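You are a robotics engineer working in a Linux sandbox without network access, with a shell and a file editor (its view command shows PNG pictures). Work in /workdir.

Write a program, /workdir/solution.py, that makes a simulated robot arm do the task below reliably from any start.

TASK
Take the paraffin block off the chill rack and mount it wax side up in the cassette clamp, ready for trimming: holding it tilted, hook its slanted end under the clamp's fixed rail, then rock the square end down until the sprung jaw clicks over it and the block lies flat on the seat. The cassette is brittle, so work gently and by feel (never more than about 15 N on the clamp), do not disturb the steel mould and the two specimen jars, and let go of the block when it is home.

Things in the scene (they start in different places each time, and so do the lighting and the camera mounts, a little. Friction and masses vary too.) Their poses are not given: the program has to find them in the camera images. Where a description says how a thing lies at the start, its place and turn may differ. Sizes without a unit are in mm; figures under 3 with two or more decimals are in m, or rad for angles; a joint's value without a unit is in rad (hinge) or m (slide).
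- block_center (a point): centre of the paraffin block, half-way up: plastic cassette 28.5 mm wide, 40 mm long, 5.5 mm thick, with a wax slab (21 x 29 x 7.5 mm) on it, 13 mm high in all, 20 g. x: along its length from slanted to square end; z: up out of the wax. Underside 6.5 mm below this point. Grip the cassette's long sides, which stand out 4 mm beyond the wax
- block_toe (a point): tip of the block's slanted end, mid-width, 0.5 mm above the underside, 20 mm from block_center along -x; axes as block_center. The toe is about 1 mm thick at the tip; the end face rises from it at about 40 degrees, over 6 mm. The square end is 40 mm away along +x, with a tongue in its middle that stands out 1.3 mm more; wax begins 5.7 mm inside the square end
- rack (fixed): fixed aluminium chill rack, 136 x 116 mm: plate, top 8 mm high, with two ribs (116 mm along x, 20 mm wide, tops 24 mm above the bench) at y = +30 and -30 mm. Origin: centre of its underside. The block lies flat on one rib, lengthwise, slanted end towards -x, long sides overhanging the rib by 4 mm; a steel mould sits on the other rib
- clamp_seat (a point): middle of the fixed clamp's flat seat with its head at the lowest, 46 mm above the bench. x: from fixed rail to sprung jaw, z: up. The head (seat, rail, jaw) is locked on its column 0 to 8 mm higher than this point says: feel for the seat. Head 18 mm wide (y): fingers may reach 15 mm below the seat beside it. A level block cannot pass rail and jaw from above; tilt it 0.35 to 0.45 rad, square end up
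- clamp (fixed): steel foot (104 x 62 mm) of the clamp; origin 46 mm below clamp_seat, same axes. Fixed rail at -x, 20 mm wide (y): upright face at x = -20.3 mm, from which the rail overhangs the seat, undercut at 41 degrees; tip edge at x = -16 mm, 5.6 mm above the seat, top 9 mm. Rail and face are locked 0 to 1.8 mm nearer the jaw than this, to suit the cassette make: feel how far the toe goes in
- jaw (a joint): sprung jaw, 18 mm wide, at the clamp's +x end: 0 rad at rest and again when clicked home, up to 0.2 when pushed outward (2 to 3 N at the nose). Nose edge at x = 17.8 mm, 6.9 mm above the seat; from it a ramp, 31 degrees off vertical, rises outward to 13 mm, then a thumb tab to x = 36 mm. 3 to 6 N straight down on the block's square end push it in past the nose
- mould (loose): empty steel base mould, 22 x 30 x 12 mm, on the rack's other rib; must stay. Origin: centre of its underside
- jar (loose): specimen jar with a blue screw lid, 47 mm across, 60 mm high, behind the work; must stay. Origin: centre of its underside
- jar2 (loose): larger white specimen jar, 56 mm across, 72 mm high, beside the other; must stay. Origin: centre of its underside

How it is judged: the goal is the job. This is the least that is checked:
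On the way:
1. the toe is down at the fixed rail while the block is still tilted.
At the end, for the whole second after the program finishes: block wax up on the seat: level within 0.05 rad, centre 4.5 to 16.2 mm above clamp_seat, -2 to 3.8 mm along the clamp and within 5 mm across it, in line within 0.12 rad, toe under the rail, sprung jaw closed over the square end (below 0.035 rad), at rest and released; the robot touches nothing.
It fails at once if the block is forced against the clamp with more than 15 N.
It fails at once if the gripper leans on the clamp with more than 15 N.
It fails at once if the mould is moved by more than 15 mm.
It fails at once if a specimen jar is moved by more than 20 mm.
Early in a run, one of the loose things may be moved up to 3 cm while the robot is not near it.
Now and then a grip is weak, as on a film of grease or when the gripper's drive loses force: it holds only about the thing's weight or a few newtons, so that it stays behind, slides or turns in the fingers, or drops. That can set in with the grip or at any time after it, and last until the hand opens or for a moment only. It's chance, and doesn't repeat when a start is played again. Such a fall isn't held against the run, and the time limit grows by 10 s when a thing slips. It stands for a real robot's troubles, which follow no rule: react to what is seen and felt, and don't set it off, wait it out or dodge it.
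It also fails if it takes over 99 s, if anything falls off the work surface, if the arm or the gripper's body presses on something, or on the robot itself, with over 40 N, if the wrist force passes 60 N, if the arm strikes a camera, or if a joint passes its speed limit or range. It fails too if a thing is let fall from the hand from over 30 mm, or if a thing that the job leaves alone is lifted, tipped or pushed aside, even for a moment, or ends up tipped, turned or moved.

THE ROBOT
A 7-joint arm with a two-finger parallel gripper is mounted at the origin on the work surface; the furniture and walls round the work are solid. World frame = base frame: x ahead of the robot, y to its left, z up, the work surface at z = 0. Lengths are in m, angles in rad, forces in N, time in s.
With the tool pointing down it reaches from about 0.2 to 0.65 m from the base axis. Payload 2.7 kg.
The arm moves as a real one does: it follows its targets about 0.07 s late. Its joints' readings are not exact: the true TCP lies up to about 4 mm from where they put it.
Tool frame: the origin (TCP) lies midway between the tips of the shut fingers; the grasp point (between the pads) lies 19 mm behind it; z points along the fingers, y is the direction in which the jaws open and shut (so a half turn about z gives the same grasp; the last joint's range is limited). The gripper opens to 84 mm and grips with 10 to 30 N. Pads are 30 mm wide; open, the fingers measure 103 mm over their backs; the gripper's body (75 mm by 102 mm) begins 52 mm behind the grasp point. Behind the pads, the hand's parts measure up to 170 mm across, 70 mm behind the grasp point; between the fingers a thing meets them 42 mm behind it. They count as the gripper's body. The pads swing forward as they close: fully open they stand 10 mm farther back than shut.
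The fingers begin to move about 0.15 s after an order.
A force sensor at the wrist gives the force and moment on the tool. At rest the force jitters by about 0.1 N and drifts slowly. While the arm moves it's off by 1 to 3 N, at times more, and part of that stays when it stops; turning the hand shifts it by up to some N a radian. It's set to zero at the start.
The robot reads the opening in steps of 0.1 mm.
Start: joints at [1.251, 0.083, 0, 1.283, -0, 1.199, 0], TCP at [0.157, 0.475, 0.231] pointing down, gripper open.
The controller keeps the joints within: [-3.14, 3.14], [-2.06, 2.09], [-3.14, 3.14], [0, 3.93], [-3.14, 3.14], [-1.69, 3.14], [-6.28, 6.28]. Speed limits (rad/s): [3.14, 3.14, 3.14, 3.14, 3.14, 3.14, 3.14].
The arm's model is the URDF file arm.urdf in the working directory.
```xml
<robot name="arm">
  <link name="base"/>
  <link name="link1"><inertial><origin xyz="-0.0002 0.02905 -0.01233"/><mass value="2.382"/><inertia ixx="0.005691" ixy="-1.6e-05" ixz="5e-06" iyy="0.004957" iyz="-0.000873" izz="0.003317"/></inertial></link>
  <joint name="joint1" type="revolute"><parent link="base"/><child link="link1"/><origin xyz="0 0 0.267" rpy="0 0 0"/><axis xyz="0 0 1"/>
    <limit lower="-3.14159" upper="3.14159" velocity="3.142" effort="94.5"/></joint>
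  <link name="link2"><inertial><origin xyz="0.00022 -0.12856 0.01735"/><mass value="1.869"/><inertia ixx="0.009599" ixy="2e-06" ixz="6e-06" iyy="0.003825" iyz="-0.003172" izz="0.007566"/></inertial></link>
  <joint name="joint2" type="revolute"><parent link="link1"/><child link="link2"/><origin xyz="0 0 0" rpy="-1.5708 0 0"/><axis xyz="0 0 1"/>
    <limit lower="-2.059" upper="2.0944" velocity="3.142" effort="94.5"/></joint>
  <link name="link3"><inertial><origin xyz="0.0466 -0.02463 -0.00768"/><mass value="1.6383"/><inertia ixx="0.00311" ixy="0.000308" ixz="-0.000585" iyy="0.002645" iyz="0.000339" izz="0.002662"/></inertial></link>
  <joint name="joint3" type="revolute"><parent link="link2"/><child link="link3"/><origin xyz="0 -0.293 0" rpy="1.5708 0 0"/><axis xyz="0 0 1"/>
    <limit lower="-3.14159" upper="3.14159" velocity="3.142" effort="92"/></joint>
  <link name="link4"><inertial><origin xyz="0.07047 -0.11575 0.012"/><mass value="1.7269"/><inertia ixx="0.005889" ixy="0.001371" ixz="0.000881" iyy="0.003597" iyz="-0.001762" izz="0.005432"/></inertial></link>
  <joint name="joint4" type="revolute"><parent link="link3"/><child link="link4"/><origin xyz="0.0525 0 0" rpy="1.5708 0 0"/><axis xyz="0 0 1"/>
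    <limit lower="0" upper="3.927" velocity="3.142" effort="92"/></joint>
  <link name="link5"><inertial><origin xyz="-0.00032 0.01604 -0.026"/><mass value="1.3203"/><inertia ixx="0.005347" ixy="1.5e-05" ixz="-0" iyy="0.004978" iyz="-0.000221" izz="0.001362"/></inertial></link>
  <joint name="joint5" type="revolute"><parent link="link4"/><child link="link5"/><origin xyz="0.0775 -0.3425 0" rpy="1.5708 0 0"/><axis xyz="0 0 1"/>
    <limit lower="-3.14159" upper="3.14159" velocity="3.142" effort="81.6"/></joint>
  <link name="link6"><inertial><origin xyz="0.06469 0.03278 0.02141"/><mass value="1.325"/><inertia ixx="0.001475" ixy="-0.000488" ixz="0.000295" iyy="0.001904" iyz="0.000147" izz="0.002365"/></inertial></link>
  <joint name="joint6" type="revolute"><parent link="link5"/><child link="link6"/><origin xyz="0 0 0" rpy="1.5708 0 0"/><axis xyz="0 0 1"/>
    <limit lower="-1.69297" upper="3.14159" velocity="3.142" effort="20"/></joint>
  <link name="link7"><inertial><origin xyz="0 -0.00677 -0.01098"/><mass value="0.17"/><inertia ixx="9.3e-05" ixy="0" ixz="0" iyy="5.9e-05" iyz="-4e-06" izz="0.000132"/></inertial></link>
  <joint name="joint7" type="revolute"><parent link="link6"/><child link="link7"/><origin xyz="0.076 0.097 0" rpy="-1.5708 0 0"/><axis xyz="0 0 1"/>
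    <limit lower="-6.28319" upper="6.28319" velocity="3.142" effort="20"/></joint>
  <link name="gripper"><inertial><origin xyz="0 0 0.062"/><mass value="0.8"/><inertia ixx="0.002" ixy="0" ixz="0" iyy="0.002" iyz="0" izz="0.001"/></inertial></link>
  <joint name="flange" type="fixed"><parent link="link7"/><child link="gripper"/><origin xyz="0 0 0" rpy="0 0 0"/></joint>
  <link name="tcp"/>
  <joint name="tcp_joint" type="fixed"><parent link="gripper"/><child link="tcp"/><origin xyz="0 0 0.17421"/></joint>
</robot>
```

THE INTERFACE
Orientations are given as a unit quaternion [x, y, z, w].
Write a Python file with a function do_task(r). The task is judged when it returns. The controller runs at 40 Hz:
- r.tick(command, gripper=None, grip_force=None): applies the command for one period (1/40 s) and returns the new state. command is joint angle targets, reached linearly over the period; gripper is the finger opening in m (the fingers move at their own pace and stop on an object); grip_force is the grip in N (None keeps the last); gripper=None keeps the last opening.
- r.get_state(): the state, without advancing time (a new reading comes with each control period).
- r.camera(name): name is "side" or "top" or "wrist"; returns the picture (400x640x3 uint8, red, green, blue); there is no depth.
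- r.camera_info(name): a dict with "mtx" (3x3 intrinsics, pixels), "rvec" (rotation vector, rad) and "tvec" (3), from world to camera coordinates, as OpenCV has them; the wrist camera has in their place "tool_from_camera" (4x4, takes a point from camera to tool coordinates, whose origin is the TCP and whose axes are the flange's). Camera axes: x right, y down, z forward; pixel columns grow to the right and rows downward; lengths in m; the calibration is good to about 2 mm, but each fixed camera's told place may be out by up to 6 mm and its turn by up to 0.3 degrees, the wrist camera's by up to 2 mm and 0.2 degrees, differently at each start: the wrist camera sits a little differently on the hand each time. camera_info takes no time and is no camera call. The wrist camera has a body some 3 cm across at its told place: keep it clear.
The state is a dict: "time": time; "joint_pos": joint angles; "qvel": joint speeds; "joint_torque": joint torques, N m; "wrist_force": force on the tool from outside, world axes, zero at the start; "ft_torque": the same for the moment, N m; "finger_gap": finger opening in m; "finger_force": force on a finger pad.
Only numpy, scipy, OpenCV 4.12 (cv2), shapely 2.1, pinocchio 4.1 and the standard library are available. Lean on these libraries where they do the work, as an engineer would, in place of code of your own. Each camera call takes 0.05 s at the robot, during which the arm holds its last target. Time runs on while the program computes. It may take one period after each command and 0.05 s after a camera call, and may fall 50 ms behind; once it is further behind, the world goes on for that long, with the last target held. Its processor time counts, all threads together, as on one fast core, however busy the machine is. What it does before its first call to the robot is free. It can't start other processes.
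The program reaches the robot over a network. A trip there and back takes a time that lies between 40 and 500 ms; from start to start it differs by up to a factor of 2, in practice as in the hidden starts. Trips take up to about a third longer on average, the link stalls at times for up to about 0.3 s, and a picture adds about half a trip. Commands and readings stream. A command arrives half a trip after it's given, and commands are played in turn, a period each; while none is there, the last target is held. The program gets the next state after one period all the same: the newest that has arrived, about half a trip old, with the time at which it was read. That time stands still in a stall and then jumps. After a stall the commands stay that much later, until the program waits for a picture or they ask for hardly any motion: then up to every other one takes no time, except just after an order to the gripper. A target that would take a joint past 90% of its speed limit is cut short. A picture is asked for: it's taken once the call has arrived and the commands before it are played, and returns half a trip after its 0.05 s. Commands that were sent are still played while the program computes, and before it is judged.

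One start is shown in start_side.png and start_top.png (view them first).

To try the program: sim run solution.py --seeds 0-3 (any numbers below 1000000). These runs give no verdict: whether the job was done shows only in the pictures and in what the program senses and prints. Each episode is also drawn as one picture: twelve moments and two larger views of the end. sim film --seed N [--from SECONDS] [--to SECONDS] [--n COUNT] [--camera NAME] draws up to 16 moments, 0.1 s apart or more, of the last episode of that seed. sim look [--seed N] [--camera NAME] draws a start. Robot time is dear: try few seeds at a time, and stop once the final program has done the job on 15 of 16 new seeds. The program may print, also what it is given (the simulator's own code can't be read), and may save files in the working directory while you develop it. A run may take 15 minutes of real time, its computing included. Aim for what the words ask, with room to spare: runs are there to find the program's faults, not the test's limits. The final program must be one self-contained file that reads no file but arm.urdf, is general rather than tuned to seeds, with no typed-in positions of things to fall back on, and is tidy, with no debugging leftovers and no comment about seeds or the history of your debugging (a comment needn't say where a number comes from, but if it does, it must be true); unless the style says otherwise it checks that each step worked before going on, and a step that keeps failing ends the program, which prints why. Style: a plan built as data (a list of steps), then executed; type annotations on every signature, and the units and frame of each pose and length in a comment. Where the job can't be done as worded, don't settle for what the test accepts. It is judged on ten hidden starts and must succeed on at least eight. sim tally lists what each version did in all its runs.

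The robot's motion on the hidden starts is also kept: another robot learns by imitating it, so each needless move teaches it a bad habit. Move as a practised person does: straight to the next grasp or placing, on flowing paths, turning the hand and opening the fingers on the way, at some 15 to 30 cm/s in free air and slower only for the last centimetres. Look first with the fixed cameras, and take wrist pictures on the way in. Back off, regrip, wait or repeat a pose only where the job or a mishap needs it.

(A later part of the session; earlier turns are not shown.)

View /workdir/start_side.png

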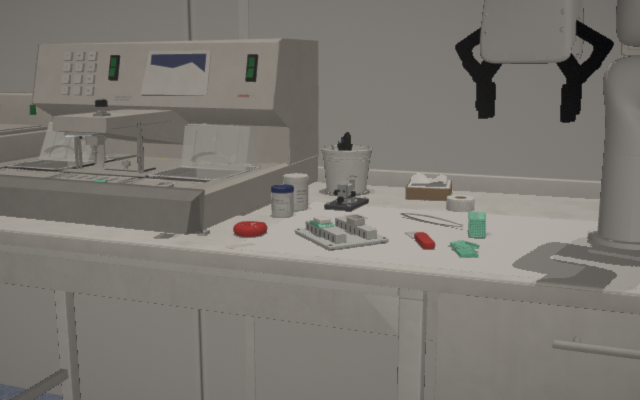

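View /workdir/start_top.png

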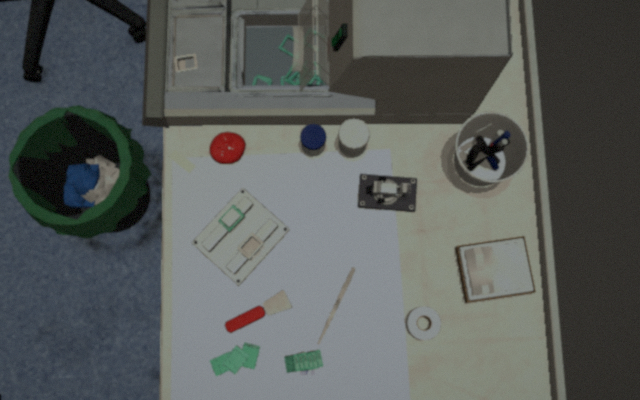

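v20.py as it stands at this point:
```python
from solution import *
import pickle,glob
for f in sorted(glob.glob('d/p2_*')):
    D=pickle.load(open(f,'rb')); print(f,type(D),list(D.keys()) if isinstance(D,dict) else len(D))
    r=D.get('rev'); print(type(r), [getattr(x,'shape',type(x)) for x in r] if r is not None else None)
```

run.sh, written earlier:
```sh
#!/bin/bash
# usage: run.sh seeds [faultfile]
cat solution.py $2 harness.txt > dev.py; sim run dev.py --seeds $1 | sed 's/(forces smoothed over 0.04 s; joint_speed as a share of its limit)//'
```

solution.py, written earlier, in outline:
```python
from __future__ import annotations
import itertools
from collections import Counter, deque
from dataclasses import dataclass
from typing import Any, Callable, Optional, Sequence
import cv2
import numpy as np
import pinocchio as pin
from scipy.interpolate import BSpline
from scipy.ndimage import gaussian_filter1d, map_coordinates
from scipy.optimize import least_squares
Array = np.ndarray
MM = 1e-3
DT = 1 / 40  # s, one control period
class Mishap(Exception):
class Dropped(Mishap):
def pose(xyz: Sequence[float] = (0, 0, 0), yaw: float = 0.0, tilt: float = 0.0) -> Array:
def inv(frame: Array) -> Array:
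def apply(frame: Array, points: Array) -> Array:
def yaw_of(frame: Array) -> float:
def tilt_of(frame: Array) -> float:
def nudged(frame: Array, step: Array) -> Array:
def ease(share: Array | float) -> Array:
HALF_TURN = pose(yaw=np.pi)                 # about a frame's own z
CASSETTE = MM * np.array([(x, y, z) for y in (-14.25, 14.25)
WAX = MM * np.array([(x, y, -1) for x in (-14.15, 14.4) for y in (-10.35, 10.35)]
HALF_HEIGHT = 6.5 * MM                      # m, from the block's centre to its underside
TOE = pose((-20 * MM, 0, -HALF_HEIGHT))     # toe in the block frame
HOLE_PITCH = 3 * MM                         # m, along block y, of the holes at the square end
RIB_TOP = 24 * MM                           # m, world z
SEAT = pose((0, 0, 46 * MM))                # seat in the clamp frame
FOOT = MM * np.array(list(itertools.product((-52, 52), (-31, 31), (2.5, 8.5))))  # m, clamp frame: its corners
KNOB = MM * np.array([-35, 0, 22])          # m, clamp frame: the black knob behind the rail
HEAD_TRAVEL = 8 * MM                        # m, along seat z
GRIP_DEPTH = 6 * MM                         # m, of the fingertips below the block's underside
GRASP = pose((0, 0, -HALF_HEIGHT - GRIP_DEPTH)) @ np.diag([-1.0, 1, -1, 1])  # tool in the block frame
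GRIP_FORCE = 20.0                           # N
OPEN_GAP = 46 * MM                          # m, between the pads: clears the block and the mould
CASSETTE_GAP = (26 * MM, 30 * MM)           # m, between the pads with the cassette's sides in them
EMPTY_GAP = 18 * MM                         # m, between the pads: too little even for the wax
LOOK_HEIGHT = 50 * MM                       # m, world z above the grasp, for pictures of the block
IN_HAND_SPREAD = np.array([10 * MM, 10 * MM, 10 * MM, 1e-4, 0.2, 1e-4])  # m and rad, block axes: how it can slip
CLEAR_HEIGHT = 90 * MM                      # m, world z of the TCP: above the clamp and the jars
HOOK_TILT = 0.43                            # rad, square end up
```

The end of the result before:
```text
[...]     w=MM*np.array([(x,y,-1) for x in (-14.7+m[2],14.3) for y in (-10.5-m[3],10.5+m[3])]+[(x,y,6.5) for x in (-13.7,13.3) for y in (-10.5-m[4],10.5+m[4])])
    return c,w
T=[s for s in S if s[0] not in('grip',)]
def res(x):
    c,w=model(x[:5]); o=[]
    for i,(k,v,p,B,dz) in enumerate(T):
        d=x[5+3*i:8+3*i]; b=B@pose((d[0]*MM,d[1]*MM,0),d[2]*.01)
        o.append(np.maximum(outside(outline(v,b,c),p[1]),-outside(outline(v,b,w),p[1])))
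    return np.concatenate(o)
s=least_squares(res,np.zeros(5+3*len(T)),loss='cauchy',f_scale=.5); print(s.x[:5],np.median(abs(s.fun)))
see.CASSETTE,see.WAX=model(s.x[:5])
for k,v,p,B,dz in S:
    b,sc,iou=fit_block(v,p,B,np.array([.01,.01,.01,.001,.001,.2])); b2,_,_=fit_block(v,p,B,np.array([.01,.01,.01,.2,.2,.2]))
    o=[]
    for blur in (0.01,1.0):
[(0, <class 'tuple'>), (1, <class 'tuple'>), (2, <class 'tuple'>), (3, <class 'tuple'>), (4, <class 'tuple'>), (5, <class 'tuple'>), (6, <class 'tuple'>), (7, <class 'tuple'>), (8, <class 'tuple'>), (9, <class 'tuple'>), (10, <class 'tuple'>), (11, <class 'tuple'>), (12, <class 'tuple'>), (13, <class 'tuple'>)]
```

```bash
cd /workdir && grep -n "def mk" -A4 v*.py see.py | head -12; cat > v20.py <<'E'
from solution import *
import pickle,glob,types
D=pickle.load(open(glob.glob('d/p2_*')[0],'rb')); b=D['b']
model=pin.buildModelFromUrdf('arm.urdf'); data=model.createData()
for w in D['w']:
    print(w[0],[getattr(x,'shape',type(x).__name__) for x in w[1:]])
E
python3 v20.py
```

```text
v16.py:7:def mk(w): return View(w[1],w[2]['mtx']@inv(w[3]@w[2]['tool_from_camera'])[:3])
v16.py-8-for f in sorted(glob.glob('d/p[12]*')):
v16.py-9-    D=pickle.load(open(f,'rb')); c=D['c']; g=pose((c[1],c[2],0),c[3]); ref=None
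v16.py-10-    for w in D['w']:
v16.py-11-        if w[0] in('c130','c85','c85t','c0','c2','c4','near'):
--
v3.py:4:def mk(w): return View(w[1],w[2]['mtx']@inv(w[3]@w[2]['tool_from_camera'])[:3])
v3.py-5-def draw(v,b,p,S=6):
v3.py-6-    c=v.project(b[:3,3]).astype(int); x0,y0=c-45
v3.py-7-    im=cv2.resize(v.image[y0:y0+90,x0:x0+90,::-1],None,fx=S,fy=S,interpolation=cv2.INTER_CUBIC)
v3.py-8-    f=lambda q:np.int32((q-(x0,y0)+.5)*S)
--
rev [(400, 640, 3), 'dict', (4, 4)]
b70 [(400, 640, 3), 'dict', (4, 4)]
pre [(400, 640, 3), 'dict', (4, 4)]
grip [(400, 640, 3), 'dict', (4, 4)]
lift [(400, 640, 3), 'dict', (4, 4)]
c0 [(400, 640, 3), 'dict', (4, 4)]
c2 [(400, 640, 3), 'dict', (4, 4)]
c4 [(400, 640, 3), 'dict', (4, 4)]
near [(400, 640, 3), 'dict', (4, 4)]
down [(400, 640, 3), 'dict', (4, 4)]
rail [(400, 640, 3), 'dict', (4, 4)]
home [(400, 640, 3), 'dict', (4, 4)]
open [(400, 640, 3), 'dict', (4, 4)]
end [(400, 640, 3), 'dict', (4, 4)]
```

```bash
cd /workdir && cat > v20.py <<'E'
from solution import *
import pickle,glob,types
D=pickle.load(open(glob.glob('d/p2_*')[0],'rb')); b=D['b']
def mk(w): return View(w[1],w[2]['mtx']@inv(w[3]@w[2]['tool_from_camera'])[:3])
for w in D['w'][:2]:
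    j=Job(types.SimpleNamespace(target=w[3],tool=w[3],gap=.046)); j.block=pose((b[1],b[2],.0305),b[3]); j.locate(mk(w)); print(w[0],yaw_of(j.block),j.block[:3,3])
E
python3 v20.py; ./run.sh 301
```

```text
rev -0.44570877011772025 [0.47956814 0.19594231 0.03025745]
b70 -0.4436216352282377 [0.47991279 0.19461512 0.03041067]
seed 301: ran (20.64 s, 0.14 s of it while the program computed)
  peaks : {'wrist_N': 5.46, 'joint_speed': 0.56}
  printed:
    0.0 survey  | 3.0 inspect [507.6  130.07  32.36] yaw -0.42 tilt 0.00 on_seat False
    4.4 grip  | 6.6 carry  | 7.0 sight clamp [514.6  -86.8    2.64] -1.94 held [ 0.48 -0.92 -0.51] -0.000
    8.2 lower  | 11.9 feel seat [-10.99   0.04   1.03] | 14.8 hook [-18.28   0.1    1.15] | 15.1 check hold [ 0.11  0.02 -0.15] -0.020 | 17.6 rock [-19.97   0.35   0.76]
    18.9 release  | 19.3 confirm [-0.06 -0.17  0.89] tilt -0.040 yaw -0.002
    The block is mounted.
    /workdir/d/r_1799225604.039.pkl
seed 301 drawn, picture: /workdir/pics/film_58_301.png
1 run
```

```bash
cd /workdir && cat fault.txt; (cat fault.txt; echo "FAULT=make_fault('rock',1.0,0.0292)") > f.txt; ./run.sh 310 f.txt; (cat fault.txt; echo "FAULT=make_fault('hook',1.0,0.0292)") > f.txt; ./run.sh 311 f.txt
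```

```text

# ---- development fault injection: the fingers go slack at a given moment, until the program opens them
def make_fault(step, delay, gap, lasts=1e9):
    S=dict(on=None,done=False)
    def hook(rec,q,g,f):
        if S['done']: return q,g,f
        i,name=rec.marks[-1]
        if S['on'] is None and name==step and (len(rec.log)-i)/40>=delay:
            S['on']=len(rec.log); print(f'[FAULT {step}+{delay}]',end=' '); return q,gap,f
        if S['on'] is not None:
            if g is not None: S['done']=True
            elif (len(rec.log)-S['on'])/40>lasts: S['done']=True; return q,0.0,f
        return q,g,f
    return hook
seed 310: ran (26.44 s, 0.09 s of it while the program computed)
  peaks : {'wrist_N': 8.01, 'joint_speed': 0.6}
  printed:
    0.0 survey  | 3.1 inspect [540.59 178.53  31.81] yaw -0.51 tilt 0.00 on_seat False
    4.6 grip  | 6.2 carry  | 6.9 sight clamp [532.99 -72.3    1.96] -1.25 held [ 0.02 -0.98  0.23] -0.000
    8.1 lower  | 10.8 feel seat [-10.96   0.03   4.72] | 13.6 hook [-18.48  -0.03   4.87] | 14.1 check hold [ 0.04 -0.01  0.02] -0.012 | [FAULT rock+1.0] 15.5 s, rock: the grip is not firm: 0 N at 28.6 mm
    17.3 s, confirm: the block is not home: tilted 0.27 rad
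    18.7 inspect [532.21 -70.13  65.17] yaw -1.26 tilt 0.28 on_seat True
    20.2 grip  | 20.7 feel seat [-19.74   0.09   5.43] | 21.3 hook [-20.22   0.11   5.54] | 23.2 rock [-20.76   0.04   5.74]
    24.6 release  | 25.0 confirm [-0.83 -0.44  0.78] tilt -0.044 yaw -0.006
    The block is mounted.
    /workdir/d/r_1799225692.841.pkl
seed 310 drawn, picture: /workdir/pics/film_59_310.png
1 run
seed 311: ran (29.15 s, 0.17 s of it while the program computed)
  peaks : {'wrist_N': 17.7, 'joint_speed': 0.72}
  printed:
    0.0 survey  | 3.0 inspect [484.48 158.76  31.34] yaw -0.64 tilt 0.00 on_seat False
    4.4 grip  | 6.0 carry  | 6.4 sight clamp [ 482.05 -109.9     0.5 ] -1.40 held [ 0.99 -0.57 -0.98] -0.000
    7.7 lower  | 10.6 feel seat [-10.96   0.04   3.64] | [FAULT hook+1.0] 12.0 s, hook: the grip is not firm: 0 N at 28.8 mm
    14.0 inspect [ 481.52 -110.9    63.41] yaw -1.40 tilt 0.33 on_seat True
    15.5 grip  | 15.9 feel seat [-15.88   0.14   4.19] | 17.4 hook [-19.21   0.02   4.32] | 19.5 rock [-20.63   0.25   4.44]
    20.8 release  | 21.3 s, confirm: the block is not home: tilted 0.22 rad
    22.5 inspect [ 481.84 -108.09   58.25] yaw -1.41 tilt 0.22 on_seat True
    24.0 grip  | 24.5 feel seat [-19.93   0.05   0.97] | 24.9 hook [-20.13   0.01   1.  ] | 26.0 s, rock: the contact force rose to 12 N
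    27.8 confirm [ 0.52 -0.04  2.8 ] tilt -0.022 yaw -0.006
    The block is mounted.
    /workdir/d/r_1799225782.016.pkl
seed 311 drawn, picture: /workdir/pics/film_60_311.png
1 run
```

```bash
cd /workdir && python3 tr.py -1; cat tr.py
```

View /workdir/m.png

View /workdir/m0.png

```text
from solution import *
from plot import plot
import pickle,glob,sys
f=sorted(glob.glob('d/r_*'))[int(sys.argv[1])] if not sys.argv[1].startswith('/') else sys.argv[1]
D=pickle.load(open(f,'rb')); M=pin.buildModelFromUrdf('arm.urdf'); Dd=M.createData(); F=M.getFrameId('tcp')
def fk(q): pin.framesForwardKinematics(M,Dd,np.asarray(q)); return Dd.oMf[F].homogeneous.copy()
mk=D['marks']; a0=sys.argv[2] if len(sys.argv)>2 else 'feel seat'
i0=[i for i,s in mk if s==a0][0]; i1=len(D['log']) if len(sys.argv)>3 or a0!='feel seat' else [i for i,s in mk if s=='release'][0]+20
L=D['log'][i0:i1]; t=np.arange(len(L))/40; S=D['seat']; R=S[:3,:3]
toe=lambda q:inv(S)@fk(q)@D['held']@TOE
a=np.array([toe(q) for q,s in L]); b=np.array([toe(s['joint_pos']) for q,s in L])
f0=np.mean([s['wrist_force'] for q,s in L[8:14]],0)
P=np.array([fk(s['joint_pos'])[:3,3] for q,s in L]); Pc=np.array([fk(q)[:3,3] for q,s in L])
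plot(t,[('F',[R.T@(s['wrist_force']-f0) for q,s in L]),('x',1e3*np.c_[a[:,0,3],b[:,0,3]]),('z',1e3*np.c_[a[:,2,3],b[:,2,3]]),('tilt',np.c_[a[:,2,0],b[:,2,0]]),('speed',np.linalg.norm(np.gradient(Pc,axis=0),axis=1)*40),('ff/gap',[(s['finger_force'],1e3*s['finger_gap']) for q,s in L])],'m.png',[((i-i0)/40,s) for i,s in mk],H=200)
ims=[]
for v in D['views'][1:]:
    im=cv2.resize(v['image'][40:300,190:450,::-1],None,fx=1.7,fy=1.7,interpolation=cv2.INTER_CUBIC); cv2.putText(im,v['step'],(5,20),0,.7,(0,0,255),2); ims.append(im)
while len(ims)%4: ims.append(ims[0]*0)
cv2.imwrite('m0.png',np.vstack([np.hstack(ims[i:i+4]) for i in range(0,len(ims),4)]))
```

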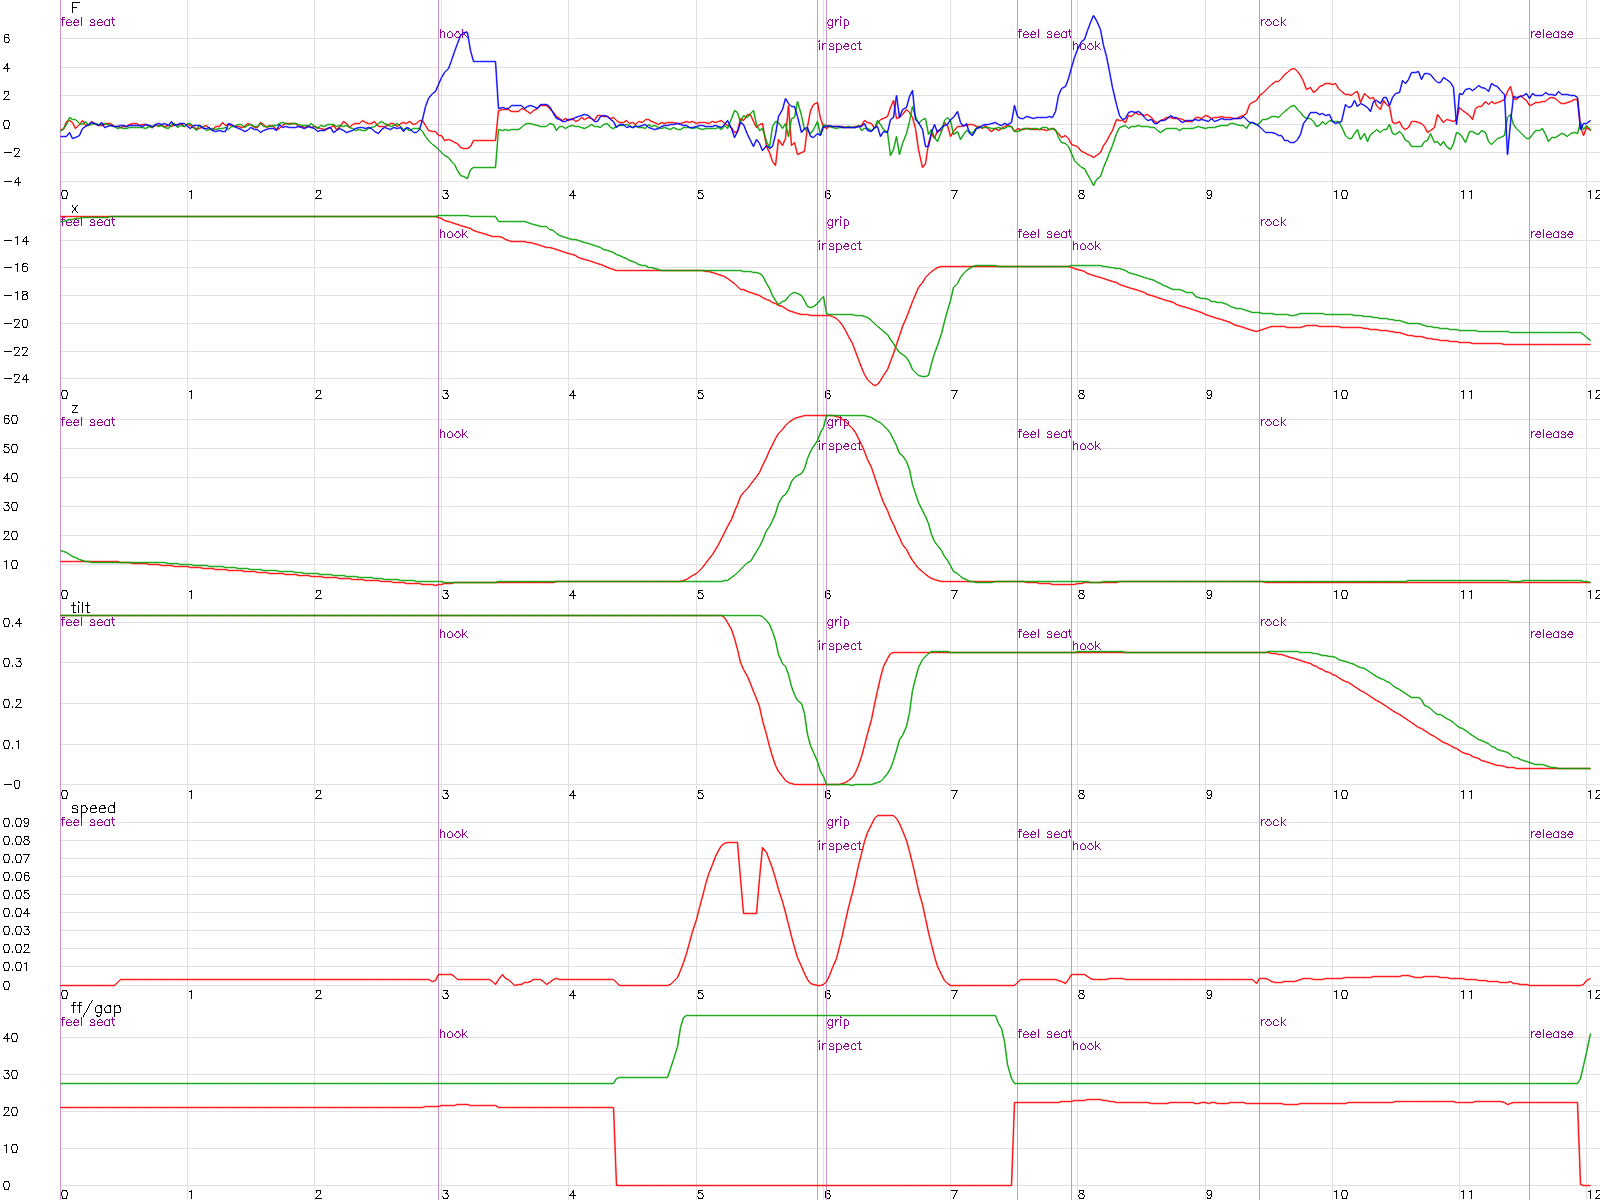

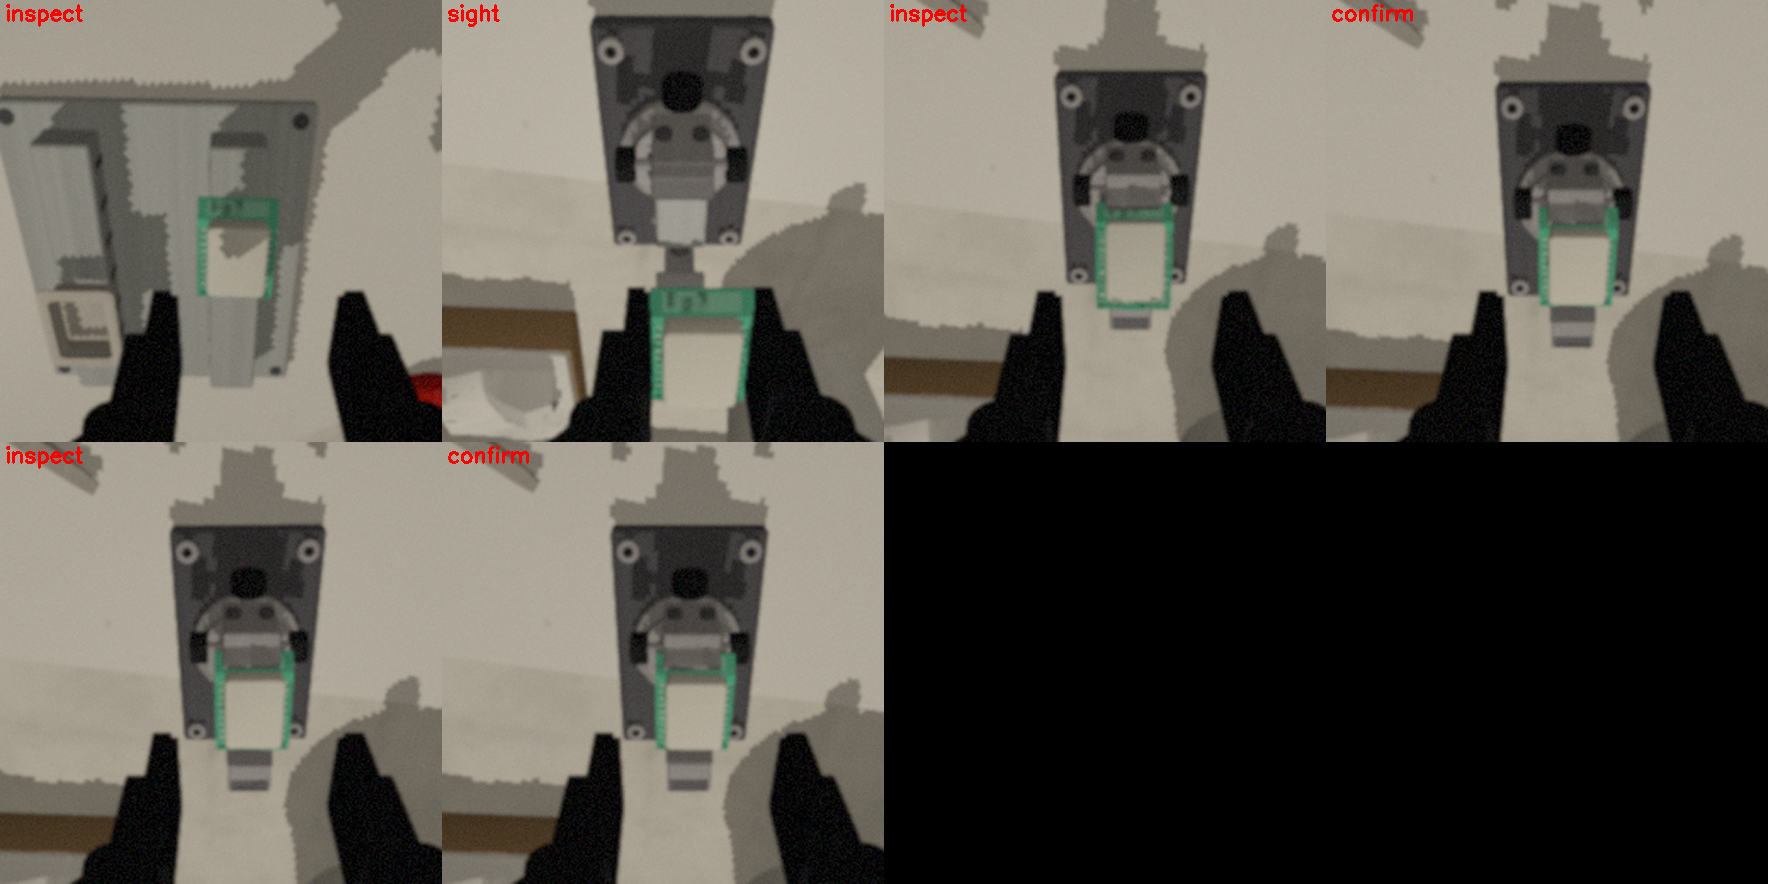

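```bash
cd /workdir && cat > v21.py <<'E'
from solution import *
import pickle,glob,types,sys
np.set_printoptions(precision=2,suppress=True)
D=pickle.load(open('d/r_1799225782.016.pkl','rb')); B={(e['n'],e['k']):e for e in pickle.load(open('bench.pkl','rb'))}
Vs=[D['views'][k] for k in (4,5,6,3)]+[B[k]['V'] for k in((12,5),(15,8))]; out=[]
for V in Vs:
    v=View(V['image'],V['matrix']); j=Job(types.SimpleNamespace(target=V['tool'],tool=V['tool'],gap=.046)); j.block=V['block']; j.clamp=V['clamp']; j.seat_z=V['seat_z']; j.clamp_sighted=True
    P=green_patches(v,j.block[:3,3],.15,j.rail)[0]; col=[]
    for tilt,sp in((0,.2),(-.03,1e-4),(.12,1e-4),(.25,1e-4)):
        f=fit_block(v,P,pose(j.block[:3,3],yaw_of(j.block),tilt),np.array([.02,.02,.03,.1,sp,.5]),np.inf); b=f.block
        m=np.maximum(beyond(outline(v,b,CASSETTE),P.border),-beyond(outline(v,b,WAX),P.border))
        print(V['step'],tilt,round(tilt_of(b),3),round(f.quality,3),'cost',round(np.sum(.36*np.log1p((m/.6)**2))/2,1),(inv(j.seat)@b@TOE)[:3,3]*1e3-(0,0,1e3*j.seat_z))
        x0,y0=v.project(j.block[:3,3]).astype(int)-40; K=4
        im=cv2.resize(v.image[y0:y0+80,x0:x0+80,::-1],None,fx=K,fy=K,interpolation=cv2.INTER_CUBIC); g=lambda q:np.int32((q-(x0,y0)+.5)*K)
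        for q in g(P.border): cv2.circle(im,tuple(map(int,q)),1,(0,0,255),-1)
        for s in(CASSETTE,WAX): cv2.polylines(im,[g(outline(v,b,s))],True,(255,0,0),1)
        col.append(im)
    out.append(np.vstack(col[:2]+col[3:]))
cv2.imwrite('m.png',np.hstack(out))
E
python3 v21.py
```

View /workdir/m.png

```text
confirm 0 0.224 0.833 cost 15.3 [-20.11  -0.14  -3.75]
confirm -0.03 -0.03 0.769 cost 35.2 [-19.25  -0.38   1.59]
confirm 0.12 0.12 0.817 cost 24.4 [-20.09  -0.23  -1.88]
confirm 0.25 0.25 0.819 cost 16.2 [-19.92  -0.13  -4.29]
inspect 0 0.219 0.853 cost 12.0 [-19.93   0.3   -3.13]
inspect -0.03 -0.03 0.775 cost 33.8 [-19.39   0.06   2.37]
inspect 0.12 0.12 0.832 cost 20.6 [-20.1    0.19  -1.25]
inspect 0.25 0.25 0.841 cost 12.7 [-19.77   0.34  -3.71]
confirm 0 -0.022 0.907 cost 6.0 [-19.62   0.05   3.24]
confirm -0.03 -0.03 0.904 cost 6.0 [-19.67   0.04   3.48]
confirm 0.12 0.12 0.853 cost 8.6 [-18.26   0.18   0.89]
confirm 0.25 0.25 0.798 cost 12.6 [-20.91   0.28  -2.4 ]
inspect 0 0.332 0.883 cost 12.6 [-15.89  -0.79   0.6 ]
inspect -0.03 -0.03 0.0 cost 64.7 [-19.22  -0.92   8.66]
inspect 0.12 0.12 0.703 cost 38.9 [-17.21  -0.84   6.06]
inspect 0.25 0.25 0.826 cost 19.2 [-16.68  -0.87   2.51]
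confirm 0 0.241 0.856 cost 10.9 [-18.01  -1.88  -3.63]
confirm -0.03 -0.03 0.731 cost 37.6 [-19.6   -1.93   2.18]
confirm 0.12 0.12 0.789 cost 19.4 [-18.27  -1.95  -0.89]
confirm 0.25 0.25 0.858 cost 10.9 [-17.94  -1.88  -3.81]
confirm 0 0.192 0.851 cost 11.7 [-18.1   -2.04  -5.31]
confirm -0.03 -0.03 0.797 cost 27.5 [-18.43  -2.2   -0.13]
confirm 0.12 0.12 0.834 cost 14.4 [-18.5   -2.14  -3.95]
confirm 0.25 0.25 0.815 cost 14.2 [-17.66  -2.04  -6.57]
```

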